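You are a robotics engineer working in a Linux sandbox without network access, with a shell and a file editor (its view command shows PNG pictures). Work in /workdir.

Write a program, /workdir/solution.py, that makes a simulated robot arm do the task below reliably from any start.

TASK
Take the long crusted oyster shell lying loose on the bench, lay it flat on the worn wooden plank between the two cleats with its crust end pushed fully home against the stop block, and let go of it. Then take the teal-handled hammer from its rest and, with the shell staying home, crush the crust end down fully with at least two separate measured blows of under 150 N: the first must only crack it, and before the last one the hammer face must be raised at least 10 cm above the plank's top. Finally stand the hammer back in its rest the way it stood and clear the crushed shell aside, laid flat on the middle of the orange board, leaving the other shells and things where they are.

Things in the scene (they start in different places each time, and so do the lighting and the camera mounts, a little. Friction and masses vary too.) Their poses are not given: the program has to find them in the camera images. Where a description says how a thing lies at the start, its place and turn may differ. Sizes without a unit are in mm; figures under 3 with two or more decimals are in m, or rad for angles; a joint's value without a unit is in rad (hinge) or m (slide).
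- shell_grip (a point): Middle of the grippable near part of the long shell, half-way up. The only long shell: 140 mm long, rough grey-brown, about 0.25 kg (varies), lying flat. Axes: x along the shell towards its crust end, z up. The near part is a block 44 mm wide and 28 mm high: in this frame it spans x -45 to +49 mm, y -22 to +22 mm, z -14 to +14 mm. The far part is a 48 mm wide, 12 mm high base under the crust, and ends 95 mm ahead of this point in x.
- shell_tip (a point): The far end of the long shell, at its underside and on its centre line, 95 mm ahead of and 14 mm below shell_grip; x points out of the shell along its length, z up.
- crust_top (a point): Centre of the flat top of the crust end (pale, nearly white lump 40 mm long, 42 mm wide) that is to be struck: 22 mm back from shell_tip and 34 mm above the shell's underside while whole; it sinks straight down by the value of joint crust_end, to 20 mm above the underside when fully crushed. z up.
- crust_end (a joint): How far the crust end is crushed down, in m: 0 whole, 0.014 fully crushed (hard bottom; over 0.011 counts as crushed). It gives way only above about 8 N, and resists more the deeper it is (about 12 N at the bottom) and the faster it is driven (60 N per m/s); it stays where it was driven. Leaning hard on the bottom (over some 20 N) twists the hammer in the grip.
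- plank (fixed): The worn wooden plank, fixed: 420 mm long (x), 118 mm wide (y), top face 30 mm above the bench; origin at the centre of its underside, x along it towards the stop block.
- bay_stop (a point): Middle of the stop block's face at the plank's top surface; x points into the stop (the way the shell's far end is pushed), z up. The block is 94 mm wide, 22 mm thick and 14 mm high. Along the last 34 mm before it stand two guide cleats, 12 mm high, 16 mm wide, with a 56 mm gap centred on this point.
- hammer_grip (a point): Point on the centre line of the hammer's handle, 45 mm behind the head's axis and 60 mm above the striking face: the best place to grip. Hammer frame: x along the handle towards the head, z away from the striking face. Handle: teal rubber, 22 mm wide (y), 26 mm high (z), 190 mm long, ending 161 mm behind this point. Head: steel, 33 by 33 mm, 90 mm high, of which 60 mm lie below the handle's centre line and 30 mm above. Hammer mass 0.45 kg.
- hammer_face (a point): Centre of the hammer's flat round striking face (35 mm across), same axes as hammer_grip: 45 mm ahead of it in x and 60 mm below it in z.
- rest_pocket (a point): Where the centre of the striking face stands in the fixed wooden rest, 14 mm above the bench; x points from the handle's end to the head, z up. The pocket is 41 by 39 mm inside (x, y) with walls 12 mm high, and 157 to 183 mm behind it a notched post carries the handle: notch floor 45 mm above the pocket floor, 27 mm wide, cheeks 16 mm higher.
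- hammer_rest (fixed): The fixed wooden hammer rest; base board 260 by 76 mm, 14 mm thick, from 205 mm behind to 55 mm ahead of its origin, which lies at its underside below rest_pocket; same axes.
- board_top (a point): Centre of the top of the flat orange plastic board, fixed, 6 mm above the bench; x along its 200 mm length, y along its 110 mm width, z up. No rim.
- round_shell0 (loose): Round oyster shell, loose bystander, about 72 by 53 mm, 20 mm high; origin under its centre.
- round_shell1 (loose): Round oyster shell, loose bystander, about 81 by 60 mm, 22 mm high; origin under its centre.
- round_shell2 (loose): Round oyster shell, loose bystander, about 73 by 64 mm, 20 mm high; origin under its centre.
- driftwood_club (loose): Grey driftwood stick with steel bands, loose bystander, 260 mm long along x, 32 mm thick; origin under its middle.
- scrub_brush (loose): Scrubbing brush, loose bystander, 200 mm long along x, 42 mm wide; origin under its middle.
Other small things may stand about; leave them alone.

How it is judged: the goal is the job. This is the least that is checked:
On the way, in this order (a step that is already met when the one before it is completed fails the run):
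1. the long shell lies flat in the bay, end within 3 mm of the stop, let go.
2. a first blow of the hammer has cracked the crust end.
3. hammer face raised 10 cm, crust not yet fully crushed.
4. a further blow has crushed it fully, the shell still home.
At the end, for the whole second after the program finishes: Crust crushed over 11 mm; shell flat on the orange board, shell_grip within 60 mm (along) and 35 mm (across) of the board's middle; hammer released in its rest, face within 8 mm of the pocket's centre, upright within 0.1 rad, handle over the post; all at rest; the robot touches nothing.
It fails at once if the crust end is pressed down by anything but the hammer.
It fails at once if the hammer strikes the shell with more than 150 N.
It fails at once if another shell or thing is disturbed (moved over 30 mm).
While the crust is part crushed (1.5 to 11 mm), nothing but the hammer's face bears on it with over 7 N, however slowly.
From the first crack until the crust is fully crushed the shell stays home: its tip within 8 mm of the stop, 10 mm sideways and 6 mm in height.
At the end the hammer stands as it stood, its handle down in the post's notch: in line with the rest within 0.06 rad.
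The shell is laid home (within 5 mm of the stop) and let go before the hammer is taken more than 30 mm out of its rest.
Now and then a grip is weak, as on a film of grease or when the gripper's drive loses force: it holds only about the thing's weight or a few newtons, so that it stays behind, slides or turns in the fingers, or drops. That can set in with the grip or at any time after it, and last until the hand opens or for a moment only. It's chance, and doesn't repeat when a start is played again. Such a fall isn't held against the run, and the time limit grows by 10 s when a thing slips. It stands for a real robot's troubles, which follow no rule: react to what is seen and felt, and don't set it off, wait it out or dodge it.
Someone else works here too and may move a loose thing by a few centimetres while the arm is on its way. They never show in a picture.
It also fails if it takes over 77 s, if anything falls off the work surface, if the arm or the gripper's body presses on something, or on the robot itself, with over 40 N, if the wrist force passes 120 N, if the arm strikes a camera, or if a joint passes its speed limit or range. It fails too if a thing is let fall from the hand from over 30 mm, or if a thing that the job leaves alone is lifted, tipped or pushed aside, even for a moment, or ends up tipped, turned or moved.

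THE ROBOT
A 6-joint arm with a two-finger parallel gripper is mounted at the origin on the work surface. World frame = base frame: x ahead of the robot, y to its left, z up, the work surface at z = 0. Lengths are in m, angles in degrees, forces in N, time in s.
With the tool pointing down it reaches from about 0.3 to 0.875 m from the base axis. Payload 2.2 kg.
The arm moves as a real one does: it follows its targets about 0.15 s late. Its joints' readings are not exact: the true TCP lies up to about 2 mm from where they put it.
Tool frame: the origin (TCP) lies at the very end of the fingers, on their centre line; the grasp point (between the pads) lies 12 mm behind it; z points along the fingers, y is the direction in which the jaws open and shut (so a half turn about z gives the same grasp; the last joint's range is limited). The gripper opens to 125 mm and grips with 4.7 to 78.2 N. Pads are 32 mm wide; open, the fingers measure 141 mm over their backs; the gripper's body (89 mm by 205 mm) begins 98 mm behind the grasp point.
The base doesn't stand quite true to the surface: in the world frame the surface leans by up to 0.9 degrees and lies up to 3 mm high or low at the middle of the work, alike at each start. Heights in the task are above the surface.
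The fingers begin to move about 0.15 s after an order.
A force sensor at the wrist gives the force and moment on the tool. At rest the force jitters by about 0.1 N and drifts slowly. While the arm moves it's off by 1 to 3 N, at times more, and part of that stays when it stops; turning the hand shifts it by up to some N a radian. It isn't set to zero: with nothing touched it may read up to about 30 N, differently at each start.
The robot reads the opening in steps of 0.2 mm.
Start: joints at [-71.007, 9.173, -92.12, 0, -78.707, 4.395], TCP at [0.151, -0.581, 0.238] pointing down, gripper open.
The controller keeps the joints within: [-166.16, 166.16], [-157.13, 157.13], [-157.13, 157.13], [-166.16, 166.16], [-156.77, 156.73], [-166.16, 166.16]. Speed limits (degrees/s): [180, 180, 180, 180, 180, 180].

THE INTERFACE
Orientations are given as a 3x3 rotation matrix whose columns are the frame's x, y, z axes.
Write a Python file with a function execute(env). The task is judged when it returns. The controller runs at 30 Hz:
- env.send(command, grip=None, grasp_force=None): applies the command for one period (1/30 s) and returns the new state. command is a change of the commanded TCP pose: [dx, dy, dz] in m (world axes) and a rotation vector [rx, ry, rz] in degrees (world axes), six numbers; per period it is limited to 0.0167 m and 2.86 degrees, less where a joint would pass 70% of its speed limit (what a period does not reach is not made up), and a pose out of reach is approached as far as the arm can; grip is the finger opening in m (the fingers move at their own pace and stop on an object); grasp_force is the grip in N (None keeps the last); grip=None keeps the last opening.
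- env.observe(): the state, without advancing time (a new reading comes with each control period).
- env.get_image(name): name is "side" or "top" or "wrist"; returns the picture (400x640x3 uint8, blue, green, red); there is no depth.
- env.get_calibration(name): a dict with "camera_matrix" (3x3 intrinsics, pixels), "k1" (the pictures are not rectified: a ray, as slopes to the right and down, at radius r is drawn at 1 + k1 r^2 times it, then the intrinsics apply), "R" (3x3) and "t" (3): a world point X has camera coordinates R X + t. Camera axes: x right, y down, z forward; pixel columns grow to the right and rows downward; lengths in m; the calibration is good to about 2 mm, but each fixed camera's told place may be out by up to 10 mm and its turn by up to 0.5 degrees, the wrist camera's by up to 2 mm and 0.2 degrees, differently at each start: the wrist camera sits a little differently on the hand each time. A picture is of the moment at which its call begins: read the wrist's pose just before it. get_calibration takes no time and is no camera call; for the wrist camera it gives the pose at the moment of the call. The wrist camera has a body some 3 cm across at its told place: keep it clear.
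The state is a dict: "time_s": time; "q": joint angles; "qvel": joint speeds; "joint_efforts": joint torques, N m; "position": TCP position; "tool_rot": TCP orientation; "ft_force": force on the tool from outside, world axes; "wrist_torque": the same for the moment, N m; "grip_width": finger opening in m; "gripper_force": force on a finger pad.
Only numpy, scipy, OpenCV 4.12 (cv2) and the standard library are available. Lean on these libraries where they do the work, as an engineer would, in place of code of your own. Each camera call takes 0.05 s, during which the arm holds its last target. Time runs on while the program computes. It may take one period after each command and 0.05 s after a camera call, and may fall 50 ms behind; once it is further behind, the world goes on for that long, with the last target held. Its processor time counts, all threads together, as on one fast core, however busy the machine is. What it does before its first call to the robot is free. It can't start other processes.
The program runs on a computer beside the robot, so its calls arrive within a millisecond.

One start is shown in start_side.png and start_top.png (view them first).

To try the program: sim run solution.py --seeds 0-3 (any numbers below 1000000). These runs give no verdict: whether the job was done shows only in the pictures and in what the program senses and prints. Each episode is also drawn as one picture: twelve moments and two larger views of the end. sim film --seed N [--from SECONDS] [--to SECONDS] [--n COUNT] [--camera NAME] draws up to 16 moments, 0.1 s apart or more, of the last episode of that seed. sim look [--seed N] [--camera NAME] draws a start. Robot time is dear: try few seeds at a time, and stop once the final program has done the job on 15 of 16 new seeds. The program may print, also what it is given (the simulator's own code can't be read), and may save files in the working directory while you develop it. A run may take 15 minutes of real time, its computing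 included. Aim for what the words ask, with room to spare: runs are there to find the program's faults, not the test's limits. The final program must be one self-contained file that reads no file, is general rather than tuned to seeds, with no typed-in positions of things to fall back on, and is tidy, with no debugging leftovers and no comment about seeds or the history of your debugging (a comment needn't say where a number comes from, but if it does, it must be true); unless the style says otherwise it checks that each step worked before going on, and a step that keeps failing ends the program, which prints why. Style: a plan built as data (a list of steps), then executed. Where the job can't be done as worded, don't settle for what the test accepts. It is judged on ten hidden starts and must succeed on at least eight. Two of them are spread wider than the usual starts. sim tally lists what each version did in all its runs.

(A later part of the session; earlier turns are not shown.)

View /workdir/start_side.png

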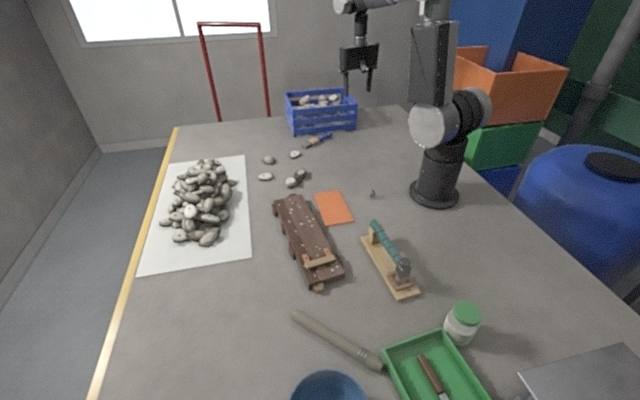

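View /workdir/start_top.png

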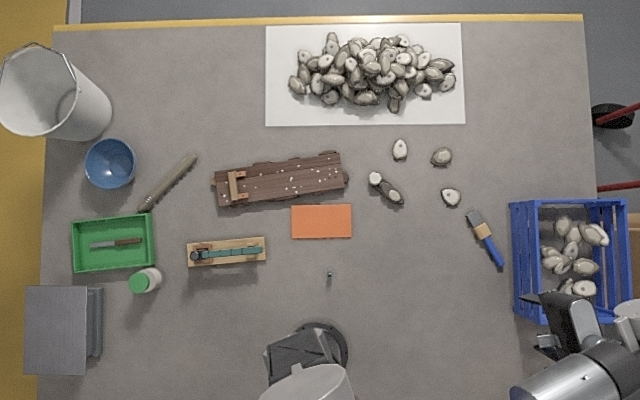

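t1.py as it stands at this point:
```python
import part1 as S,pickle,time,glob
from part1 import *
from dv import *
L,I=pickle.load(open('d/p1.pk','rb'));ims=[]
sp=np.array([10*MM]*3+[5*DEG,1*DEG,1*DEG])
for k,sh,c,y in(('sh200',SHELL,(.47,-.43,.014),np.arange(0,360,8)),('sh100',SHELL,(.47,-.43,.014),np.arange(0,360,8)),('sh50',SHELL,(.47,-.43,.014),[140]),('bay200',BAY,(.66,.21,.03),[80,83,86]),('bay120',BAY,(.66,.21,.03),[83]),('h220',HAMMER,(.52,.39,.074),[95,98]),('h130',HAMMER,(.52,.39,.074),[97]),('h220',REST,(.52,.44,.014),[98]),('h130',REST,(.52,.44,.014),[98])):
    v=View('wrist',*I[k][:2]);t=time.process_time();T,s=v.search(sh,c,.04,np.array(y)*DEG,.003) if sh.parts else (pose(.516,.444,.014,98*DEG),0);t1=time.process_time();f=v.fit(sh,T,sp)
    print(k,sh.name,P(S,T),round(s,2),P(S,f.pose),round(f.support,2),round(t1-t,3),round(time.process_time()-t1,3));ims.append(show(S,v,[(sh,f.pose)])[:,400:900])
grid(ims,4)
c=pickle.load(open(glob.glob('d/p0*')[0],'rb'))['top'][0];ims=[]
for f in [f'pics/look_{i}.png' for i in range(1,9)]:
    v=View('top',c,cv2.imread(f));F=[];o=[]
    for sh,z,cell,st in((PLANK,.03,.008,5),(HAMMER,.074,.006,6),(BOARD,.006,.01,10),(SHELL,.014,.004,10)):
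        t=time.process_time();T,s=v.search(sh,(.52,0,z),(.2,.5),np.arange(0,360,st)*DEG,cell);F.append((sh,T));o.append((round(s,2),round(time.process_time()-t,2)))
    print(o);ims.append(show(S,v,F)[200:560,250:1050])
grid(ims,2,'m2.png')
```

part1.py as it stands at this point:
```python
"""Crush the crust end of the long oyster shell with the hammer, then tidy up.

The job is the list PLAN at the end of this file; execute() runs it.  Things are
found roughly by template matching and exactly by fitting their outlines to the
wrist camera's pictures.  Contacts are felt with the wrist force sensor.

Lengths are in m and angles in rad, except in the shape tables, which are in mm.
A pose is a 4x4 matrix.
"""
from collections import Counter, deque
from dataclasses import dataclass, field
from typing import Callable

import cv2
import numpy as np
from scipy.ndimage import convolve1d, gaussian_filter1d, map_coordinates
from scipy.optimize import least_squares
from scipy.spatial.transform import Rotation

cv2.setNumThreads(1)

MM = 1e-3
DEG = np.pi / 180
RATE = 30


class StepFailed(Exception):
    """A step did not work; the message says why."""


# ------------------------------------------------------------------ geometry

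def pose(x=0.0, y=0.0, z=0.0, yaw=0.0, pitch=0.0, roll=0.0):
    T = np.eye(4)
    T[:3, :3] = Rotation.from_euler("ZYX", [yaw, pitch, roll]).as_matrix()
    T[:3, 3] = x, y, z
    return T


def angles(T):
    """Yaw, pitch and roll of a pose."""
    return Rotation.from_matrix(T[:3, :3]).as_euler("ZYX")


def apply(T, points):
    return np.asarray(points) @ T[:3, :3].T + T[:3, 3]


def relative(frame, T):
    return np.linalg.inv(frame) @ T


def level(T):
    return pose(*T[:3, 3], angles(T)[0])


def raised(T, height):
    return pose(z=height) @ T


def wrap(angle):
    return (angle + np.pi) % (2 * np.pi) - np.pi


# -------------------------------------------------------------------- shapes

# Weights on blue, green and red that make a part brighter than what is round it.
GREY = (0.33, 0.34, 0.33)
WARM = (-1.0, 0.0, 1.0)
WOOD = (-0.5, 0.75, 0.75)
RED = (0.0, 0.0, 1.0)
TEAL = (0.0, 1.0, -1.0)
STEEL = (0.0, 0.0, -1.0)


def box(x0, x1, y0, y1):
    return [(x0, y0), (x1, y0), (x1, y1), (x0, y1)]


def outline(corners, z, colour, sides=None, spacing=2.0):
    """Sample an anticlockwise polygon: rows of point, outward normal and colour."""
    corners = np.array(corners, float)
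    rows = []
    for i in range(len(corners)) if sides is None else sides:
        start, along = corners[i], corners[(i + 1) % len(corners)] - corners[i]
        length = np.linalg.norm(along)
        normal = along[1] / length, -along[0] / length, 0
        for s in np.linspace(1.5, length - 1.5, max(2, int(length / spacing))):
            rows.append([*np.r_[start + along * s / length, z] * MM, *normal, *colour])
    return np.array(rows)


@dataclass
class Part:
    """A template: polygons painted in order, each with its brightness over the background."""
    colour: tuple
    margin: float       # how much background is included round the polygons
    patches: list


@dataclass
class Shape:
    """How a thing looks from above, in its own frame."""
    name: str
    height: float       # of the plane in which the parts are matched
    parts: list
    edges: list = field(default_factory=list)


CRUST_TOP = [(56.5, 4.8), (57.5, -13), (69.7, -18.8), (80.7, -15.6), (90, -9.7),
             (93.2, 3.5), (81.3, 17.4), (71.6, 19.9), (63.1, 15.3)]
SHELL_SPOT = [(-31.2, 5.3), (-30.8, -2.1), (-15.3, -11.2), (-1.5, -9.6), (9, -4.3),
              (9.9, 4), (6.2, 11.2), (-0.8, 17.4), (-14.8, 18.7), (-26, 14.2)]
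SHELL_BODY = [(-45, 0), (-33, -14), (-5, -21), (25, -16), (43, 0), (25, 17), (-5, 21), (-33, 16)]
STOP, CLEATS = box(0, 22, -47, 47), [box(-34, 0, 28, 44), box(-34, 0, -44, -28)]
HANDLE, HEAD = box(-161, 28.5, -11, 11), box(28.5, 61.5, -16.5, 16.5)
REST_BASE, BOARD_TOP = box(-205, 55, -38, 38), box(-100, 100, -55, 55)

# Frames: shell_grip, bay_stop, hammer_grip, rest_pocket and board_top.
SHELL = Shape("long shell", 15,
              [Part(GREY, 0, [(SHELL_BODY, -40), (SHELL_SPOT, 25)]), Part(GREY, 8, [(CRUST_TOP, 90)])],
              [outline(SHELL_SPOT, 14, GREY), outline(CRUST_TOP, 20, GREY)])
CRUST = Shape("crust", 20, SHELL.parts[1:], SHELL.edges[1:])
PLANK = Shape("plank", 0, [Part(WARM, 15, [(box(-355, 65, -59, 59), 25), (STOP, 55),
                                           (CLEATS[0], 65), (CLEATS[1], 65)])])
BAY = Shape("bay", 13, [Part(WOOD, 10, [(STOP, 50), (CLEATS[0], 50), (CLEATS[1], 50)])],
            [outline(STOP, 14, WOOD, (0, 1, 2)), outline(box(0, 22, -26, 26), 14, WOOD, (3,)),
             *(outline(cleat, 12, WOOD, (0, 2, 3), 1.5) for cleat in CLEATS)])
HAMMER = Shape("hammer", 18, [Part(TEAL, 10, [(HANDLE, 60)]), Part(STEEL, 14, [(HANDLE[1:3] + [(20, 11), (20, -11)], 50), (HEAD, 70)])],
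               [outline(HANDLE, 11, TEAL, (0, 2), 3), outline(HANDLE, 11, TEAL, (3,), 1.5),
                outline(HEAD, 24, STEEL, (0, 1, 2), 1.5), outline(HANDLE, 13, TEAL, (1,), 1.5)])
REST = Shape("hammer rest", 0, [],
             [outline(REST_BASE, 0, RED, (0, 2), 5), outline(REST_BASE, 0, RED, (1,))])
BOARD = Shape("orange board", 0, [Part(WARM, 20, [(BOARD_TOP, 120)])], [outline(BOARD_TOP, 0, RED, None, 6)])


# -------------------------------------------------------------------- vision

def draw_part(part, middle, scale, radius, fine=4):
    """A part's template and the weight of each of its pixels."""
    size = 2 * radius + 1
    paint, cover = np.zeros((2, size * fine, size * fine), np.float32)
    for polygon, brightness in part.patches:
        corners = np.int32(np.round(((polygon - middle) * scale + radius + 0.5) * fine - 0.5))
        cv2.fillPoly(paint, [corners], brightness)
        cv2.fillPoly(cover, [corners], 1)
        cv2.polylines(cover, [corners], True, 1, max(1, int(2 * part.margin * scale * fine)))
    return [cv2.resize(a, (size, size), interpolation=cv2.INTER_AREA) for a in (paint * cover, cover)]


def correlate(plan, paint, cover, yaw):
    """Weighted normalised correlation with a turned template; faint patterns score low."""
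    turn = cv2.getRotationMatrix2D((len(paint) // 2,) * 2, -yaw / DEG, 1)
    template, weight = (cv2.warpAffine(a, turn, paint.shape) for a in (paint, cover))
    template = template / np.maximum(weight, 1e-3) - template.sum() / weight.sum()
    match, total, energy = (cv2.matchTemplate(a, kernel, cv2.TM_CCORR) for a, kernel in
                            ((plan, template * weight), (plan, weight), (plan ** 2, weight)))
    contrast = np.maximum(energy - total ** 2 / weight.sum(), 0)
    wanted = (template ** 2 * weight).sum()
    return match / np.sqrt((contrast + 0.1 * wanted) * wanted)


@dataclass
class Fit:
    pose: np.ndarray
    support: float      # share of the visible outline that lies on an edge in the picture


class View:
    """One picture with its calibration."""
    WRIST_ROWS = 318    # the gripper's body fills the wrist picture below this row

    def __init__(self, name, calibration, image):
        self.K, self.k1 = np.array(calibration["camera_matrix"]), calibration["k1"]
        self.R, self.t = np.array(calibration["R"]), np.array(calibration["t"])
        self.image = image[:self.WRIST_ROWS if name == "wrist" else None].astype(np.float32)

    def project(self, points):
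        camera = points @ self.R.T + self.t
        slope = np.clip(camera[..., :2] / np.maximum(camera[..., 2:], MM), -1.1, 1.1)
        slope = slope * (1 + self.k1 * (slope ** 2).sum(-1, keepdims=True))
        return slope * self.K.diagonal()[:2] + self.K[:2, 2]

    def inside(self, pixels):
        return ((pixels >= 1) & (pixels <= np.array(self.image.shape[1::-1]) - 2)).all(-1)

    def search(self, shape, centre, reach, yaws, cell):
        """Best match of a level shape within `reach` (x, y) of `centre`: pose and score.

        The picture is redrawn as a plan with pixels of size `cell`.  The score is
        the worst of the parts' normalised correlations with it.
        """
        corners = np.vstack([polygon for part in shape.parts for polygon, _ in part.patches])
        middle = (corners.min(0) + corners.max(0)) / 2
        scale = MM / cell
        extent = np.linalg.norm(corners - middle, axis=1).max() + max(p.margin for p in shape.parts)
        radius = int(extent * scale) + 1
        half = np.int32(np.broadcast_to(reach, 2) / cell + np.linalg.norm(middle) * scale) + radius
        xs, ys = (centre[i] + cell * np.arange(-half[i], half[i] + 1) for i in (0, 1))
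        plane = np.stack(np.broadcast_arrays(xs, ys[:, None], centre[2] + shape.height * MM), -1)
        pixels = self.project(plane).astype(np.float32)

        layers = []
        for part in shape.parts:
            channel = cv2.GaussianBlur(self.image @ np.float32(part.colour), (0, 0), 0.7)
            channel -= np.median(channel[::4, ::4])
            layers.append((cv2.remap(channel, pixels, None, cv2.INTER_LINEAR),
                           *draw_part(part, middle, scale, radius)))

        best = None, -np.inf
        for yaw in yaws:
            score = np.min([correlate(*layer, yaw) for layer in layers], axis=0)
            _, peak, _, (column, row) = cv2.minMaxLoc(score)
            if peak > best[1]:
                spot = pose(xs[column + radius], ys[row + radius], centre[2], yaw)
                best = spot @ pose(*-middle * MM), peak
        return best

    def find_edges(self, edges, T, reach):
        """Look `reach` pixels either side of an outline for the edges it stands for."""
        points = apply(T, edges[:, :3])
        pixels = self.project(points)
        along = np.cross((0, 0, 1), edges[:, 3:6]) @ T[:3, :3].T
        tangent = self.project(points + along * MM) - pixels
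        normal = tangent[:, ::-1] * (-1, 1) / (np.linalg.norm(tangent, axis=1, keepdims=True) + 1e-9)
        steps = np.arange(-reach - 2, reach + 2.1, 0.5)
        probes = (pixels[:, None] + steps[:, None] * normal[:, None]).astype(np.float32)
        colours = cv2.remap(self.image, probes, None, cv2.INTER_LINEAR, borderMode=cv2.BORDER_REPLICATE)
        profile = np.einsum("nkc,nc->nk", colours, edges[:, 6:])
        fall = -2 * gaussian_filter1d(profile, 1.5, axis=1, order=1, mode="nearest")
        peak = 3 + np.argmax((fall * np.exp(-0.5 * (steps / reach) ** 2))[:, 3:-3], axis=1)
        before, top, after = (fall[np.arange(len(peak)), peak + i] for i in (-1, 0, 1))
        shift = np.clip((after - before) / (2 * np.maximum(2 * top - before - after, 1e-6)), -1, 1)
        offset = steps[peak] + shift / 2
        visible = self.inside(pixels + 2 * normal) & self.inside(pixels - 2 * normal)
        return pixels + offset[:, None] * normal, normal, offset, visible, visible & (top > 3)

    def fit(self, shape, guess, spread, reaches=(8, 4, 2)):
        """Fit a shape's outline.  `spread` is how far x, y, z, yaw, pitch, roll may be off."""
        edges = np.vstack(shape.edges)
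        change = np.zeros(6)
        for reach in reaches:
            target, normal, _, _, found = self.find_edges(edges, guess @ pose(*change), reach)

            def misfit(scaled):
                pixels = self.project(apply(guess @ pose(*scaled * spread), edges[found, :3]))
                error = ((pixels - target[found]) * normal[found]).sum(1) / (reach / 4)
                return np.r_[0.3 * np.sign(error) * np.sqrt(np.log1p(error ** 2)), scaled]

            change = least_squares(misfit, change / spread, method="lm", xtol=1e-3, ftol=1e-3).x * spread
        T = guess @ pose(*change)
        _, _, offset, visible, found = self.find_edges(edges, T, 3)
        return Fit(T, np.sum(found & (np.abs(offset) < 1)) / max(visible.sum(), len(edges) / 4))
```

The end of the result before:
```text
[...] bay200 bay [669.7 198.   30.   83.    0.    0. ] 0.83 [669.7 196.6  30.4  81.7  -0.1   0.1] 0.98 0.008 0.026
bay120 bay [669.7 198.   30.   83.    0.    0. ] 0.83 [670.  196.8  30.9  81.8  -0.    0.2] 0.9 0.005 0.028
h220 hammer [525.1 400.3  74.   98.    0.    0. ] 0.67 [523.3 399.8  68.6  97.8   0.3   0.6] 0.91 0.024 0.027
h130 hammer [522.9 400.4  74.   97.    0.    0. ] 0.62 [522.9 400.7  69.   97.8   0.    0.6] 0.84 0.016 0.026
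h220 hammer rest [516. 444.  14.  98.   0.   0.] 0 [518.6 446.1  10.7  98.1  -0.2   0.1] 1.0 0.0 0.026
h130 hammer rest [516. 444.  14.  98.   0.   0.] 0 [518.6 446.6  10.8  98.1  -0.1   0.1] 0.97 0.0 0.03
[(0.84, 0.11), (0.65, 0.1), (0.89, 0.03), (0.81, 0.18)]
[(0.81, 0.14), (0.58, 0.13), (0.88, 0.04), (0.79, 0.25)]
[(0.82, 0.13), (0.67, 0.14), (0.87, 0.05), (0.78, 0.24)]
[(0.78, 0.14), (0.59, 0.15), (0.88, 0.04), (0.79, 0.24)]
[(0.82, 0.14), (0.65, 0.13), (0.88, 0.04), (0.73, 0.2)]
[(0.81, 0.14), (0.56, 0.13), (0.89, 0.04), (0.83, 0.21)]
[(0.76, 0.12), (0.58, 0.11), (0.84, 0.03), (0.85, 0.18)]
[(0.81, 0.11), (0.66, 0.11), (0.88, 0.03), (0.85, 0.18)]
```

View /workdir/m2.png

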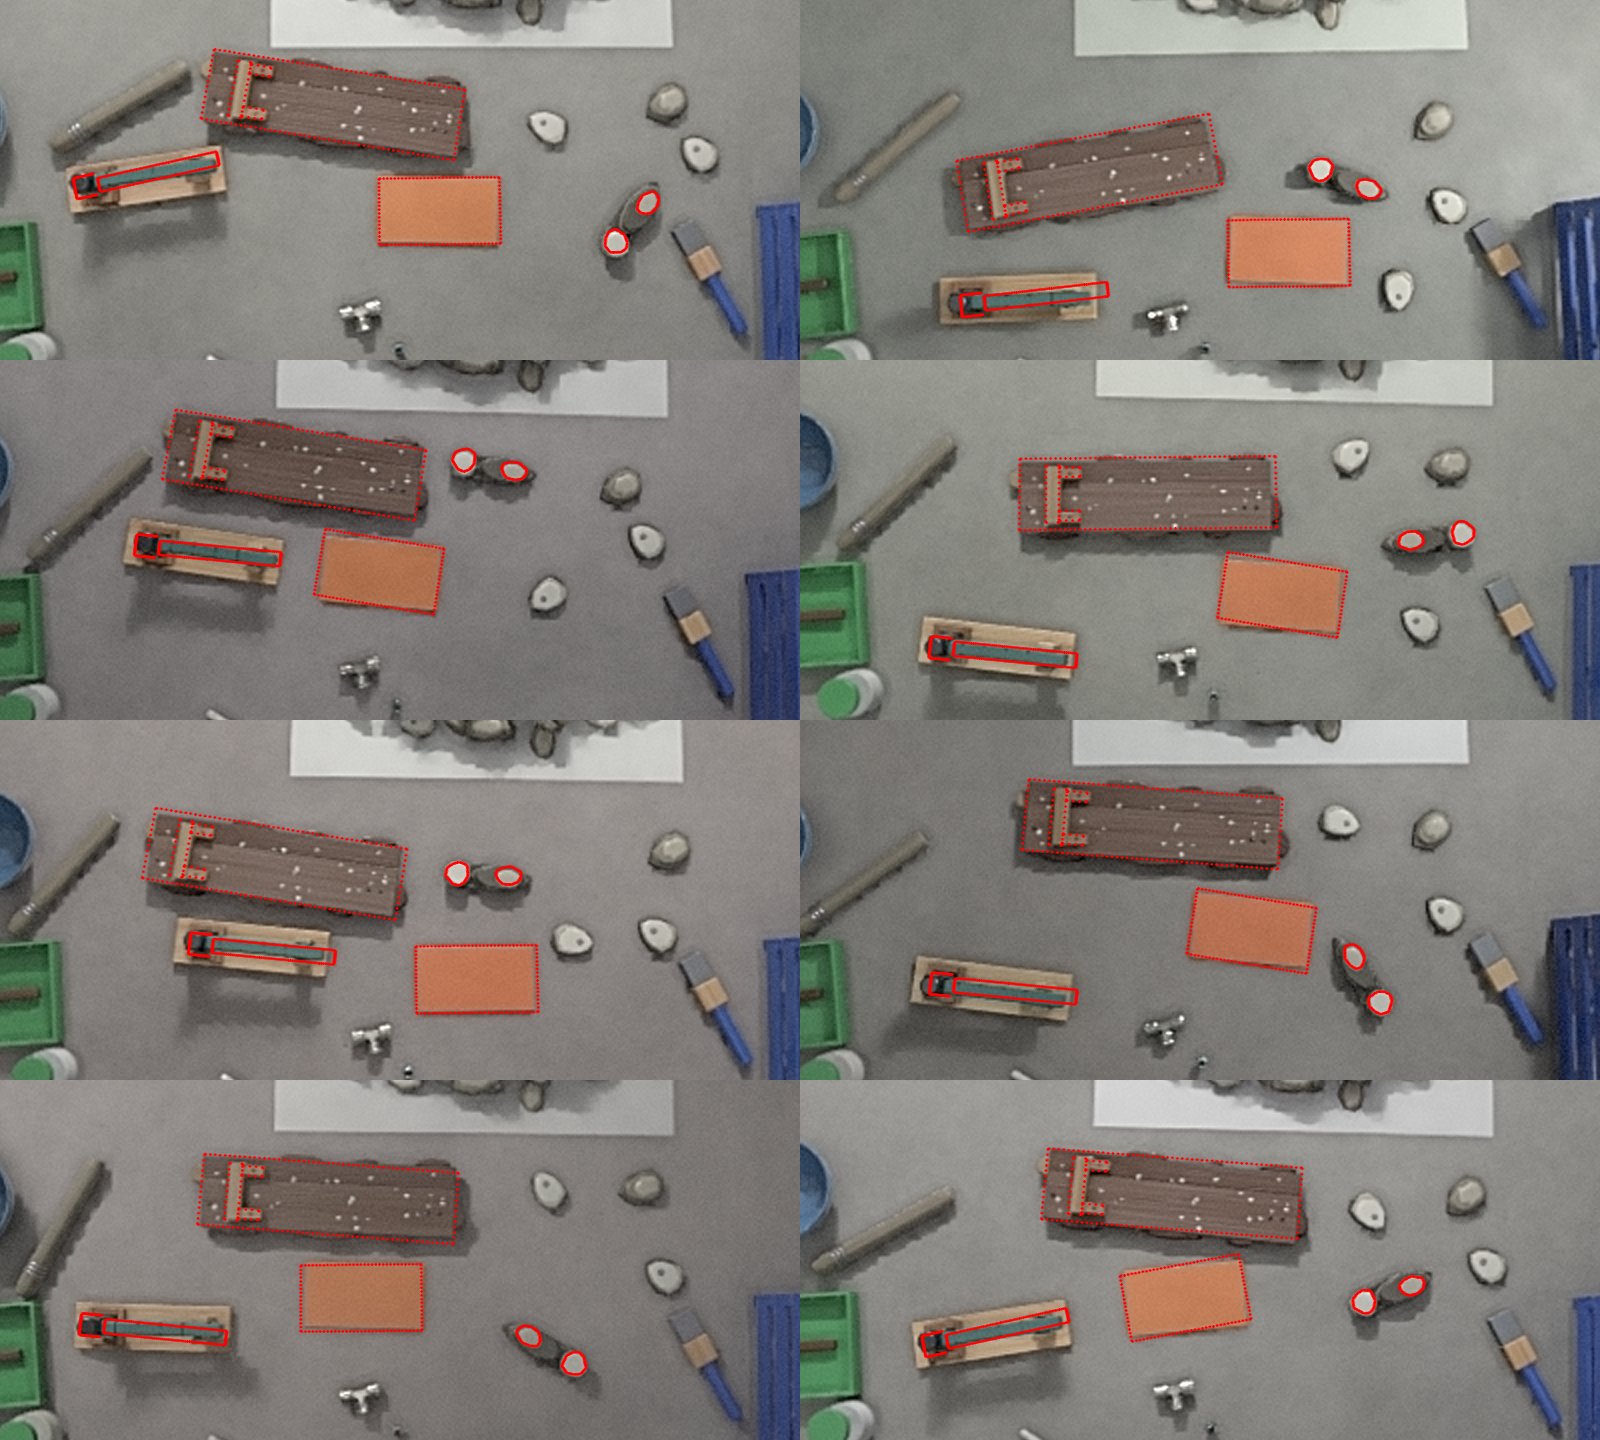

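```bash
cd /workdir; python3 - <<'E'
s=open('part1.py').read()
s=s.replace('''HAMMER = Shape("hammer", 18, [Part(TEAL, 10, [(HANDLE, 60)]), Part(STEEL, 14, [(HANDLE[1:3] + [(20, 11), (20, -11)], 50), (HEAD, 70)])],
''','''HAMMER = Shape("hammer", 18,
               [Part(TEAL, 10, [(HANDLE, 60)]), Part(STEEL, 14, [(box(0, 30, -11, 11), 50), (HEAD, 70)])],
''')
s=s.replace("score = np.min([correlate(*layer, yaw) for layer in layers], axis=0)","scores = [np.maximum(correlate(*layer, yaw), 0) for layer in layers]\n            score = np.prod(scores, axis=0) ** (1 / len(layers))")
s=s.replace("the worst of the parts' normalised","the geometric mean of the parts' normalised")
open('part1.py','w').write(s)
E
python3 t1.py | tail -8
cat > part2.py <<'E'


# ----------------------------------------------------------------------- arm

FAST, SLOW = 0.45, 0.15             # travel speeds, m/s
TURN_SPEED = 80 * DEG
WRIST_SPEED = 115 * DEG             # of the last joint
WRIST_RANGE = 158 * DEG             # of the last joint, with a margin
FULL_GRIP, LIGHT_GRIP = 78.0, 4.7
FLIP = np.diag([1.0, -1.0, -1.0])


class Dropped(StepFailed):
    """The fingers have closed on nothing."""


def wrist_angle(T):
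    """The last joint's angle when the hand points down at pose T."""
    return wrap(np.arctan2(T[1, 3], T[0, 3]) - angles(T)[0])


def coordinates(T):
    """x, y, z, yaw and pitch of a hand pose, the yaw taken within the last joint's range."""
    return np.r_[T[:3, 3], np.arctan2(T[1, 3], T[0, 3]) - wrist_angle(T), angles(T)[1]]


class Arm:
    """Moves the hand frame: the tool frame turned over, so that z is up when the fingers point down."""

    def __init__(self, env):
        self.env = env
        self.state = env.observe()
        self.target = self.hand
        self.forces = deque([self.state["ft_force"]], maxlen=4)
        self.least_width = 0.0      # a narrower opening means that the load has gone

    @property
    def hand(self):
        T = pose(*self.state["position"])
        T[:3, :3] = self.state["tool_rot"] @ FLIP
        return T

    @property
    def width(self):
        return self.state["grip_width"]

    def force(self, samples=4):
        return np.mean(list(self.forces)[-samples:], axis=0)

    def tick(self, target=None, **gripper):
        """One control period towards `target`."""
        target = self.target if target is None else target
        turn = Rotation.from_matrix(target[:3, :3] @ self.target[:3, :3].T).as_rotvec(degrees=True)
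        self.state = self.env.send(np.r_[target[:3, 3] - self.target[:3, 3], turn], **gripper)
        self.target = target
        self.forces.append(self.state["ft_force"])
        if self.width < self.least_width:
            self.least_width = 0.0
            raise Dropped("the load slipped out of the fingers")

    def wait(self, seconds):
        for _ in range(round(seconds * RATE)):
            self.tick()

    def path(self, legs, ramp):
        """Targets, one per period, along straight (pose, speed) legs with rounded corners."""
        points = [coordinates(self.target)]
        for T, speed in legs:
            start, end = points[-1], coordinates(T)
            swing = np.arctan2(end[1], end[0]) - np.arctan2(start[1], start[0])
            seconds = max(np.linalg.norm(end[:3] - start[:3]) / speed,
                          np.linalg.norm(end[3:] - start[3:]) / TURN_SPEED,
                          abs(end[3] - start[3] - 1.3 * swing) / WRIST_SPEED)
            points.extend(np.linspace(start, end, int(seconds * RATE) + 2)[1:])
        half = round(ramp * RATE / 2)
        window = np.hanning(2 * half + 3)[1:-1]
        padded = np.pad(points, ((half, half), (0, 0)), mode="edge")
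        return [pose(*p) for p in convolve1d(padded, window / window.sum(), axis=0, mode="nearest")[1:]]

    def move(self, *legs, ramp=0.35):
        for target in self.path(legs, ramp):
            self.tick(target)

    def settle(self, seconds=0.3):
        """Come to rest in free space, and take a clear standing error out of the bookkeeping."""
        self.wait(seconds)
        error = relative(self.target, self.hand)
        if np.linalg.norm(error[:3, 3]) > 3 * MM or np.abs(angles(error)).max() > 0.5 * DEG:
            self.wait(0.15)
            self.target = self.hand

    def reach(self, T, *legs):
        """Move to T by way of `legs`, and correct what error remains there."""
        self.move(*legs, (T, FAST))
        self.wait(0.3)
        if np.linalg.norm(self.hand[:3, 3] - T[:3, 3]) > 0.7 * MM:
            self.target = self.hand
            self.move((T, SLOW), ramp=0.15)
            self.wait(0.2)

    def feel(self, T, speed, direction, limit):
        """Move straight to T, but stop if something resists along `direction`.  True if it did."""
        zero = self.force()
        for target in self.path([(T, speed)], 0.2) + [T] * 6:
            self.tick(target)
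            if (zero - self.force(2)) @ direction > limit:
                lead = (self.target[:3, 3] - self.hand[:3, 3]) @ direction
                self.tick(pose(*-np.clip(lead, 0, 15 * MM) * direction) @ self.target)
                self.wait(0.15)
                return True
        return False

    def set_fingers(self, width, force=None):
        self.least_width = 0.0
        self.tick(grip=width, grasp_force=force)

    def work_fingers(self, width, force=None):
        """Open or close the fingers and wait until they stop."""
        self.set_fingers(width, force)
        self.wait(0.25)
        for _ in range(RATE):
            before = self.width
            self.tick()
            if abs(self.width - before) < 0.5 * MM:
                break

    def look(self, camera="wrist"):
        self.state = self.env.observe()
        return View(camera, self.env.get_calibration(camera), self.env.get_image(camera))


# ----------------------------------------------------------------------- job

DOWN = np.array([0.0, 0.0, -1.0])
HALF_TURN = pose(yaw=np.pi)
EVERY_YAW = np.arange(0, 360, 10) * DEG
WORK_MIDDLE, WORK_REACH = (0.53, 0.0), (0.23, 0.56)     # the stretch of bench within the arm's reach

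# How far x, y, z, yaw, pitch and roll may be off when a fit begins.
LYING = np.array([10 * MM, 10 * MM, 8 * MM, 5 * DEG, 0.7 * DEG, 0.7 * DEG])
HELD = np.array([5 * MM, 2 * MM, 5 * MM, 0.3 * DEG, 5 * DEG, 0.2 * DEG])

SHELL_TIP = pose(95 * MM, 0, -14 * MM)
CRUST_MIDDLE = pose(73 * MM, 0, 20 * MM)
CRUST_TRAVEL = 14 * MM
HAMMER_FACE = pose(45 * MM, 0, -60 * MM)


@dataclass
class Thing:
    """A loose thing that the hand takes."""
    shape: Shape
    grasp: np.ndarray               # the hand's pose in the thing's frame
    width: float                    # between the pads
    opening: float                  # of the fingers as they come down on it
    pose: np.ndarray = None         # where it was last seen or put
    in_hand: np.ndarray = None      # its pose in the hand's frame while it is held


class Job:
    """What is known of the scene, and the actions that the plan is made of."""

    def __init__(self, env):
        self.arm = Arm(env)
        self.shell = Thing(SHELL, pose(12 * MM, 0, -9 * MM), 44 * MM, 68 * MM)
        self.hammer = Thing(HAMMER, pose(0, 0, -20 * MM), 22 * MM, 50 * MM)
        self.bay = self.rest = self.board = None

    def survey(self):
        view = self.arm.look("top")

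        def find(shape, height, yaws, cell):
            T, score = view.search(shape, (*WORK_MIDDLE, height), WORK_REACH, yaws, cell)
            print("DBG", shape.name, round(score, 2), P(T))
            if score < 0.45:
                raise StepFailed(f"the top camera does not show the {shape.name}")
            return T

        self.bay = find(PLANK, 30 * MM, np.arange(0, 360, 5) * DEG, 8 * MM)
        self.board = find(BOARD, 6 * MM, np.arange(0, 180, 6) * DEG, 10 * MM)
        self.hammer.pose = find(HAMMER, 74 * MM, np.arange(0, 360, 6) * DEG, 6 * MM)
        self.shell.pose = find(SHELL, 14 * MM, EVERY_YAW, 4 * MM)

    def locate(self, view, shape, near, reach, turn):
        """Find a shape that lies level within `reach` and `turn` of the pose `near`."""
        step = 8 * DEG if shape is SHELL else 3 * DEG
        yaws = angles(near)[0] + step * np.arange(-round(turn / step), round(turn / step) + 1)
        rough, score = view.search(shape, near[:3, 3], reach, yaws, 3 * MM)
        fit = view.fit(shape, rough, LYING)
        print("DBG", round(self.arm.state["time_s"], 1), "locate", shape.name, round(score, 2), P(fit.pose), round(fit.support, 2))
        if score < 0.45 or fit.support < 0.55:
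            raise StepFailed(f"the wrist camera does not show the {shape.name}")
        return fit.pose

    def travel(self, T, clearance):
        """Go to T, crossing the bench no lower than `clearance`."""
        start = level(self.arm.target)
        legs = []
        if start[2, 3] < clearance:
            legs.append((raised(start, clearance - start[2, 3]), 0.3))
        if T[2, 3] < clearance:
            legs.append((raised(T, clearance - T[2, 3]), FAST))
        self.arm.move(*legs, (T, FAST if T[2, 3] >= clearance else 0.3))
        self.arm.settle()

    def grasp_pose(self, thing):
        """The camera goes on the crust's or the head's side unless the last joint forbids it."""
        T = level(thing.pose @ thing.grasp)
        return T if abs(wrist_angle(T)) < WRIST_RANGE else T @ HALF_TURN

    def measure_bay(self):
        self.arm.set_fingers(self.shell.opening)
        self.travel(self.bay @ pose(-50 * MM, 0, 120 * MM), 0.15)
        self.bay = self.locate(self.arm.look(), BAY, self.bay, 35 * MM, 6 * DEG)

    def see_in_hand(self, thing):
        """Measure how a held thing lies in the hand."""
        view = self.arm.look()
        fit = view.fit(thing.shape, self.arm.hand @ thing.in_hand, HELD)
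        seen = relative(self.arm.hand, fit.pose)
        print("DBG", round(self.arm.state["time_s"], 1), "in hand", thing.shape.name, P(seen), round(fit.support, 2), self.arm.width, self.arm.force().round(1))
        return seen

    def take(self, thing):
        arm = self.arm
        grasp = self.grasp_pose(thing)
        arm.reach(raised(grasp, 42 * MM))
        fit = arm.look().fit(thing.shape, thing.pose, LYING)
        print("DBG near", P(fit.pose), round(fit.support, 2), P(relative(thing.pose, fit.pose)))
        if fit.support < 0.55:
            raise StepFailed("moved")
        if arm.feel(raised(arm.target, -42 * MM), 0.1, DOWN, 8):
            raise StepFailed("blocked")
        arm.work_fingers(0.0, FULL_GRIP)
        arm.wait(0.1)
        if abs(arm.width - thing.width) > 5 * MM:
            raise StepFailed("missed")
        arm.least_width = thing.width - 8 * MM
        thing.in_hand = relative(arm.hand, thing.pose)
        print("DBG expect", P(thing.in_hand))
        self.see_in_hand(thing)

    def pick_shell(self):
        shell, arm = self.shell, self.arm
        arm.set_fingers(shell.opening)
        self.travel(raised(self.grasp_pose(shell), 110 * MM), 0.14)
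        shell.pose = self.locate(arm.look(), SHELL, shell.pose, 60 * MM, 40 * DEG)
        self.take(shell)
        arm.move((raised(arm.target, 25 * MM), SLOW))
        arm.settle(0.2)
        seen = self.see_in_hand(shell)
        shell.in_hand[:2] = seen[:2]
        shell.in_hand = pose(*shell.in_hand[:3, 3], angles(seen)[0])

    def seat_shell(self):
        shell, arm = self.shell, self.arm
        home = level(self.bay) @ np.linalg.inv(SHELL_TIP) @ np.linalg.inv(shell.in_hand)
        ahead = level(self.bay)[:3, 0]
        short = pose(*-12 * MM * ahead) @ home
        self.travel(raised(short, 20 * MM), home[2, 3] + 30 * MM)
        self.see_in_hand(shell)
        arm.reach(raised(short, 20 * MM))
        touched = arm.feel(raised(arm.target, -26 * MM), 0.025, DOWN, 4)
        print("DBG touch", touched, P(relative(home, arm.hand)), arm.force().round(1))
        arm.move((raised(arm.target, 1 * MM), SLOW), ramp=0.1)
        arm.wait(0.25)
        touched = arm.feel(pose(*20 * MM * ahead) @ arm.target, 0.02, ahead, 6)
        print("DBG stop", touched, P(relative(home, arm.hand)), arm.force().round(1))
        self.see_in_hand(shell)
        arm.work_fingers(shell.opening)
        shell.pose = arm.hand @ shell.in_hand

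    def check_home(self):
        arm = self.arm
        self.travel(self.bay @ pose(-65 * MM, 0, 95 * MM), 0.12)
        view = arm.look()
        self.shell.pose = self.locate(view, SHELL, self.shell.pose, 20 * MM, 8 * DEG)
        print("DBG tip", P(relative(self.bay, self.shell.pose @ SHELL_TIP)), P(relative(self.bay, view.fit(BAY, self.bay, LYING).pose)))

    def pick_hammer(self):
        hammer, arm = self.hammer, self.arm
        arm.set_fingers(hammer.opening)
        self.travel(raised(self.grasp_pose(hammer), 130 * MM), 0.15)
        view = arm.look()
        hammer.pose = self.locate(view, HAMMER, hammer.pose, 45 * MM, 9 * DEG)
        fit = view.fit(REST, level(hammer.pose) @ HAMMER_FACE, LYING)
        self.rest = fit.pose
        print("DBG rest", P(fit.pose), fit.support, P(relative(self.rest, hammer.pose @ HAMMER_FACE)))
        hammer.pose = level(hammer.pose)
        hammer.pose[2, 3] = self.rest[2, 3] + 60 * MM
        self.take(hammer)
        arm.move((raised(arm.target, 25 * MM), SLOW))
        arm.settle(0.2)
        seen = self.see_in_hand(hammer)
        hammer.in_hand[:2, 3] = seen[:2, 3]

    def blow(self, depth, lift):
        hammer, arm = self.hammer, self.arm
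        top = level(self.bay) @ pose(-21 * MM, 0, 34 * MM)
        touch = top @ np.linalg.inv(hammer.in_hand @ HAMMER_FACE)
        self.travel(touch @ pose(-45 * MM, 0, 30 * MM), touch[2, 3] + 25 * MM)
        self.see_in_hand(hammer)
        fit = arm.look().fit(CRUST, self.shell.pose, LYING)
        print("DBG crust", P(relative(self.shell.pose, fit.pose)), fit.support)
        arm.reach(raised(touch, 5 * MM), (raised(touch, 25 * MM), FAST))
        touched = arm.feel(raised(arm.target, -23 * MM), 0.01, DOWN, 2.5)
        print("DBG gauge", touched, P(relative(touch, arm.hand)))
        if depth:
            arm.reach(raised(touch, lift))
            zero = arm.force()
            for T in arm.path([(raised(arm.target, -lift - depth), 0.2)], 0.15) + [None] * 12:
                arm.tick(T)
                print("DBG blow", P(relative(touch, arm.hand))[:3], (arm.force(1) - zero).round(1))

    def crack(self):
        self.blow(6 * MM, 40 * MM)

    def crush(self):
        self.blow(15 * MM, 85 * MM)
        self.blow(0, 0)

    def stow_hammer(self):
        hammer, arm = self.hammer, self.arm
        seat = level(self.rest) @ np.linalg.inv(hammer.in_hand @ HAMMER_FACE)
        self.travel(raised(seat, 25 * MM), seat[2, 3] + 70 * MM)
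        self.see_in_hand(hammer)
        arm.reach(raised(seat, 25 * MM))
        touched = arm.feel(raised(arm.target, -30 * MM), 0.03, DOWN, 5)
        print("DBG seat", touched, P(relative(seat, arm.hand)), arm.force().round(1))
        arm.work_fingers(hammer.opening)
        self.travel(raised(seat, 100 * MM), 0.1)
        hammer.pose = self.locate(arm.look(), HAMMER, hammer.pose, 20 * MM, 6 * DEG)
        print("DBG stood", P(relative(self.rest, hammer.pose @ HAMMER_FACE)))

    def lay_shell(self):
        shell, arm = self.shell, self.arm
        board = min(self.board, self.board @ HALF_TURN, key=lambda T: -T[:3, 0] @ shell.pose[:3, 0])
        shell.pose = board @ pose(-25 * MM, 0, 14 * MM)
        spot = shell.pose @ np.linalg.inv(shell.in_hand)
        self.travel(raised(spot, 15 * MM), arm.hand[2, 3])
        self.see_in_hand(shell)
        touched = arm.feel(raised(arm.target, -28 * MM), 0.03, DOWN, 4)
        print("DBG board", touched, P(relative(spot, arm.hand)), arm.force().round(1))
        arm.work_fingers(shell.opening)
        self.travel(raised(spot, 150 * MM), 0.1)
        view = arm.look()
        self.locate(view, SHELL, shell.pose, 20 * MM, 8 * DEG)
        self.locate(view, BOARD, self.board, 30 * MM, 6 * DEG)


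def P(T):
    return np.r_[T[:3, 3] * 1e3, angles(T) / DEG].round(1)


def execute(env):
    np.set_printoptions(suppress=True, linewidth=200)
    job = Job(env)
    for f in "survey measure_bay pick_shell seat_shell check_home pick_hammer crack crush stow_hammer pick_shell lay_shell".split():
        print("==", f, round(job.arm.state["time_s"], 1))
        getattr(job, f)()
E
cat > rec.py <<'E'

_execute=execute
def execute(env):
    import pickle,time,traceback
    class W:
        log=[];ims=[]
        def send(s,c,**k):
            st=env.send(c,**k);s.log.append((np.array(c),k,st));return st
        def observe(s):return env.observe()
        def get_calibration(s,n):s.c=env.get_calibration(n);s.st=env.observe();return s.c
        def get_image(s,n):
            im=env.get_image(n);s.ims.append((n,s.c,im,s.st));return im
    w=W()
    try:_execute(w)
    except Exception:print(traceback.format_exc())
    f=f'd/r{int(time.time()*10)%10**7}.pk';print('saved',f,'t',env.observe()['time_s'])
    pickle.dump((w.log,w.ims),open(f,'wb'))
E
cat part1.py part2.py rec.py > dev.py; sim run dev.py --seeds 1
```

```text
[(0.84, 0.14), (0.72, 0.13), (0.89, 0.03), (0.83, 0.18)]
[(0.81, 0.11), (0.66, 0.12), (0.88, 0.03), (0.83, 0.17)]
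[(0.82, 0.11), (0.75, 0.17), (0.87, 0.04), (0.82, 0.26)]
[(0.78, 0.16), (0.7, 0.15), (0.88, 0.03), (0.84, 0.17)]
[(0.82, 0.12), (0.75, 0.11), (0.88, 0.03), (0.75, 0.17)]
[(0.81, 0.1), (0.66, 0.11), (0.89, 0.03), (0.85, 0.18)]
[(0.76, 0.12), (0.67, 0.12), (0.84, 0.03), (0.86, 0.17)]
[(0.81, 0.11), (0.71, 0.11), (0.88, 0.03), (0.86, 0.17)]
seed 1: ran (51.33 s, 0.22 s of it while the program computed)
  peaks (forces smoothed over 0.04 s; joint_speed as a share of its limit): {'wrist_N': 18.98, 'joint_speed': 0.34}
  printed:
    == survey 0.0
    DBG plank 0.8 [512.8 294.8  30.  100.    0.    0. ]
    DBG orange board 0.9 [ 400. -170.    6.   84.    0.    0.]
    DBG hammer 0.67 [332.  301.8  74.   90.    0.    0. ]
    DBG long shell 0.86 [ 509.8 -294.6   14.    70.     0.     0. ]
    == measure_bay 0.0
    DBG 3.2 locate bay 0.84 [520.9 281.8  29.4  97.6   0.   -0.1] 0.98
    == pick_shell 3.2
    DBG 5.3 locate long shell 0.85 [ 514.9 -310.3   12.8   69.3   -0.2   -0. ] 0.81
    DBG near [ 515.2 -310.1   12.3   69.3   -0.4   -0. ] 0.77 [ 0.3 -0.2 -0.4 -0.1 -0.2 -0. ]
    DBG expect [-12.1  -0.3   9.7   0.   -0.1  -0. ]
    DBG 7.8 in hand long shell [-8.9  0.6 12.9  0.1 -5.3 -0. ] 0.58 0.043733999999999995 [-1.8  1.6 -3.8]
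    DBG 8.6 in hand long shell [-11.    0.2   9.3  -0.   -2.8  -0. ] 0.62 0.043733999999999995 [-2.1  1.7 -6.4]
    == seat_shell 8.6
    DBG 10.6 in hand long shell [-10.7   0.3   9.5   0.   -3.6  -0. ] 0.66 0.043733999999999995 [-3.9  0.9 -6.4]
    DBG touch True [-11.8  -1.2   0.9   0.1   0.   -0.1] [-5.5  1.5  3.7]
    DBG stop True [0.6 0.1 2.  0.1 0.2 0.1] [-2.5 -6.1 -5.2]
    DBG 14.4 in hand long shell [-10.8   0.4   9.4   0.   -3.4  -0. ] 0.67 0.043733999999999995 [-2.5 -6.1 -5.2]
    == check_home 14.9
    DBG 15.9 locate long shell 0.9 [533.1 187.5  44.9  97.9  -0.2  -0. ] 0.81
    DBG tip [-0.1  0.8  1.8  0.2 -0.2  0. ] [ 0.2  0.  -0.3  0.   0.  -0. ]
    == pick_hammer 15.9
    DBG 17.2 locate hammer 0.64 [337.3 301.6  57.6  91.1   0.   -0.2] 0.89
    DBG rest [337.3 341.3   8.8  90.7   0.1   0. ] 1.0 [  5.3   0.6 -11.2   0.3  -0.   -0.2]
    DBG near [337.4 302.3  59.5  90.6   0.1   0. ] 0.62 [ 0.7 -0.1 -9.3 -0.5  0.1  0. ]
    DBG expect [ 0.2  0.4 20.6 -0.   0.   0. ]
    DBG 19.8 in hand hammer [-1.1  1.7 11.1  0.   6.4  0. ] 0.44 0.021473 [-3.2  0.9 -3.1]
    DBG 20.6 in hand hammer [-2.9  1.3 12.5  0.   3.4  0. ] 0.19 0.021473 [-3.5  1.1 -7.7]
    == crack 20.6
    DBG 22.0 in hand hammer [-6.4  1.7 11.8  0.   3.6  0. ] 0.44 0.021473 [-4.3  0.9 -7.8]
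    DBG crust [-1.4 -0.   9.2 -0.1 -0.1 -0. ] 0.48148148148148145
    DBG gauge True [-0.8  0.  -1.8  0.   0.1  0.1]
    DBG blow [-0.2  0.5 39.5] [ 0.1 -0.2  0.2]
    DBG blow [-0.2  0.5 39.5] [-0.2 -0.1  0. ]
    DBG blow [-0.2  0.5 39.5] [ 0.  -0.1  0.1]
    DBG blow [-0.2  0.5 39.5] [-0.7 -0.7  0.7]
    DBG blow [ 0.1 -0.2 39. ] [-1.9 -1.   2.3]
    DBG blow [ 0.7 -2.  37.4] [ 0.1 -0.3  3.5]
    DBG blow [ 1.2 -3.6 34.1] [1.5 0.7 4.2]
    DBG blow [ 1.4 -3.9 29. ] [1.8 0.7 3.8]
    DBG blow [ 1.  -3.  22.6] [0.6 0.7 1. ]
    DBG blow [ 0.5 -1.3 15.4] [-1.1  0.3  0.3]
    DBG blow [-0.   0.5  8.2] [-1.4  0.2 -0.6]
    DBG blow [-0.5  2.3  2.1] [-1.  -0.6 -3.1]
    DBG blow [-0.9  3.6 -2.5] [-2.7 -1.5  5.3]
    DBG blow [-1.   3.3 -4. ] [-2.7 -1.1  6.4]
    DBG blow [-0.9  2.7 -4.1] [-3.1 -2.4  8. ]
    DBG blow [-0.7  1.7 -4.1] [-2.5 -2.6  8.6]
    DBG blow [-0.6  0.6 -4.1] [-0.9 -2.9  8.3]
    DBG blow [-0.6  0.2 -4.2] [-1.7 -3.4  8.4]
    DBG blow [-0.6  0.2 -4.2] [-2.  -3.8  8.6]
    DBG blow [-0.5  0.2 -4.3] [-2.3 -3.9  8.8]
    DBG blow [-0.6  0.2 -4.4] [-2.6 -3.8  8.8]
    DBG blow [-0.6  0.2 -4.5] [-2.6 -3.9  8.5]
    DBG blow [-0.6  0.2 -4.7] [-2.4 -4.   8.9]
    == crush 25.8
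    DBG 26.7 in hand hammer [-6.4  1.9 12.4 -0.   3.9  0. ] 0.39 0.021473 [-4.2  1.  -7.8]
    DBG crust [-1.9 -1.9  9.9 -0.8 -0.1 -0. ] 0.5925925925925926
    DBG gauge True [-0.3  0.5 -5.2  0.1  0.1  0.1]
    DBG blow [ 0.4 -1.4 87.2] [-0.6 -0.1 -0.4]
    DBG blow [ 0.4 -1.3 87.2] [-0.7 -0.2 -0.6]
    DBG blow [ 0.4 -1.2 87.1] [-0.6 -0.2 -0.9]
    DBG blow [ 0.5 -1.3 87.2] [-1.3 -0.4  0.1]
    DBG blow [ 0.6 -2.  86.9] [-1.9 -1.   1.4]
    DBG blow [ 1.1 -3.5 85.5] [-1.1 -0.5  3. ]
    DBG blow [ 1.6 -4.8 82.4] [0.4 0.4 4.5]
    DBG blow [ 1.7 -5.1 77.4] [1.6 0.  1.7]
    DBG blow [ 1.4 -4.1 71.1] [ 0.9 -0.1 -0.2]
    DBG blow [ 0.9 -2.7 64.1] [ 0.4 -1.6 -0.5]
    DBG blow [ 0.5 -1.5 56.9] [-1.1 -1.  -2.5]
    DBG blow [ 0.2 -0.6 50. ] [-1.5  0.  -1.5]
    DBG blow [ 0.1 -0.4 43.5] [-0.1  0.2 -1.7]
    DBG blow [ 0.1 -0.5 37.4] [ 0.1 -1.  -1.4]
    DBG blow [ 0.2 -0.8 31.4] [-1.  -0.4 -1.2]
    DBG blow [ 0.3 -0.9 25.3] [ 0.   0.6 -0.1]
    DBG blow [ 0.3 -1.  19.1] [-0.3  0.6  0.5]
    DBG blow [ 0.3 -1.  12.9] [-0.   0.7  0.1]
    DBG blow [ 0.3 -0.8  6.8] [ 0.1  1.3 -0.4]
    DBG blow [ 0.1 -0.5  0.9] [-0.6  0.7 -1.6]
    DBG blow [-0.1  0.3 -4.3] [-0.3  0.2 -1.3]
    DBG blow [-0.4  0.3 -7.5] [-1.3 -0.4  8.2]
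    DBG blow [-0.3  0.2 -8.4] [-3.4 -1.6 10.5]
    DBG blow [-0.2 -0.1 -8.9] [-3.7 -2.5 11. ]
    DBG blow [-0.2 -0.6 -9.5] [-3.2 -2.6 10.1]
    DBG blow [-0.2 -1.1 -9.9] [-2.3 -2.5  9.2]
    DBG blow [ -0.2  -1.4 -10. ] [-2.1 -3.2  9.9]
    DBG blow [ -0.2  -1.5 -10.1] [-2.7 -3.5 10. ]
    DBG blow [ -0.2  -1.5 -10.1] [-2.8 -3.6  9.8]
    DBG blow [ -0.2  -1.5 -10.2] [-2.8 -3.6  9.7]
    DBG blow [ -0.2  -1.5 -10.3] [-3.  -3.6  9.7]
    DBG blow [ -0.2  -1.5 -10.2] [-3.  -3.7  9.8]
    DBG 32.7 in hand hammer [-6.5  1.8 12.5 -0.   4.   0. ] 0.37 0.021473 [-4.2  0.9 -7.9]
    DBG crust [-1.8 -4.2  3.6 -0.4 -0.1  0. ] 0.7592592592592593
    DBG gauge True [ -0.3   0.4 -10.2   0.    0.1   0.1]
    == stow_hammer 35.9
    DBG 37.2 in hand hammer [-4.3  0.5 19.2 -0.  -0.   0. ] 0.48 0.021473 [-3.5  1.4 -7.6]
    DBG seat True [ 0.1  0.  -0.1  0.1  0.   0.1] [-6.4 -1.4  6.9]
    DBG 40.9 locate hammer 0.63 [337.6 301.2  56.1  90.6   0.1  -0.1] 0.67
    DBG stood [  4.8   0.  -12.8  -0.1   0.   -0.1]
    == pick_shell 40.9
    DBG 42.2 locate long shell 0.89 [538.3 187.7  43.8  98.3  -0.1  -0. ] 0.88
    DBG near [538.4 187.8  42.9  98.1  -0.2  -0. ] 0.8 [ 0.1 -0.1 -0.9 -0.2 -0.1 -0. ]
    DBG expect [-11.5  -0.6  10.2   0.   -0.2  -0.1]
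    DBG 44.7 in hand long shell [-11.3   0.3   9.2  -0.1  -0.4  -0.1] 0.74 0.043733999999999995 [-4.1  0.5 -3.6]
    DBG 45.5 in hand long shell [-11.2   0.4   9.   -0.1  -0.5  -0.1] 0.75 0.043733999999999995 [-4.3  0.9 -5.9]
    == lay_shell 45.5
    DBG 47.2 in hand long shell [-11.6   0.2   9.2  -0.2   1.5   0. ] 0.75 0.043733999999999995 [-3.1  1.4 -6.1]
    DBG board True [-1.1  0.2 -3.8  0.   0.1  0.1] [-6.8  3.6 15.2]
    DBG 49.9 locate long shell 0.86 [ 396.9 -196.3   16.7   83.9   -0.1   -0. ] 0.88
    DBG 49.9 locate orange board 0.67 [ 408.3 -189.3   -1.4   86.7    0.3   -0. ] 0.91
    saved d/r2160552.pk t 49.9583
seed 1 drawn, picture: /workdir/pics/film_3_1.png
1 run
```

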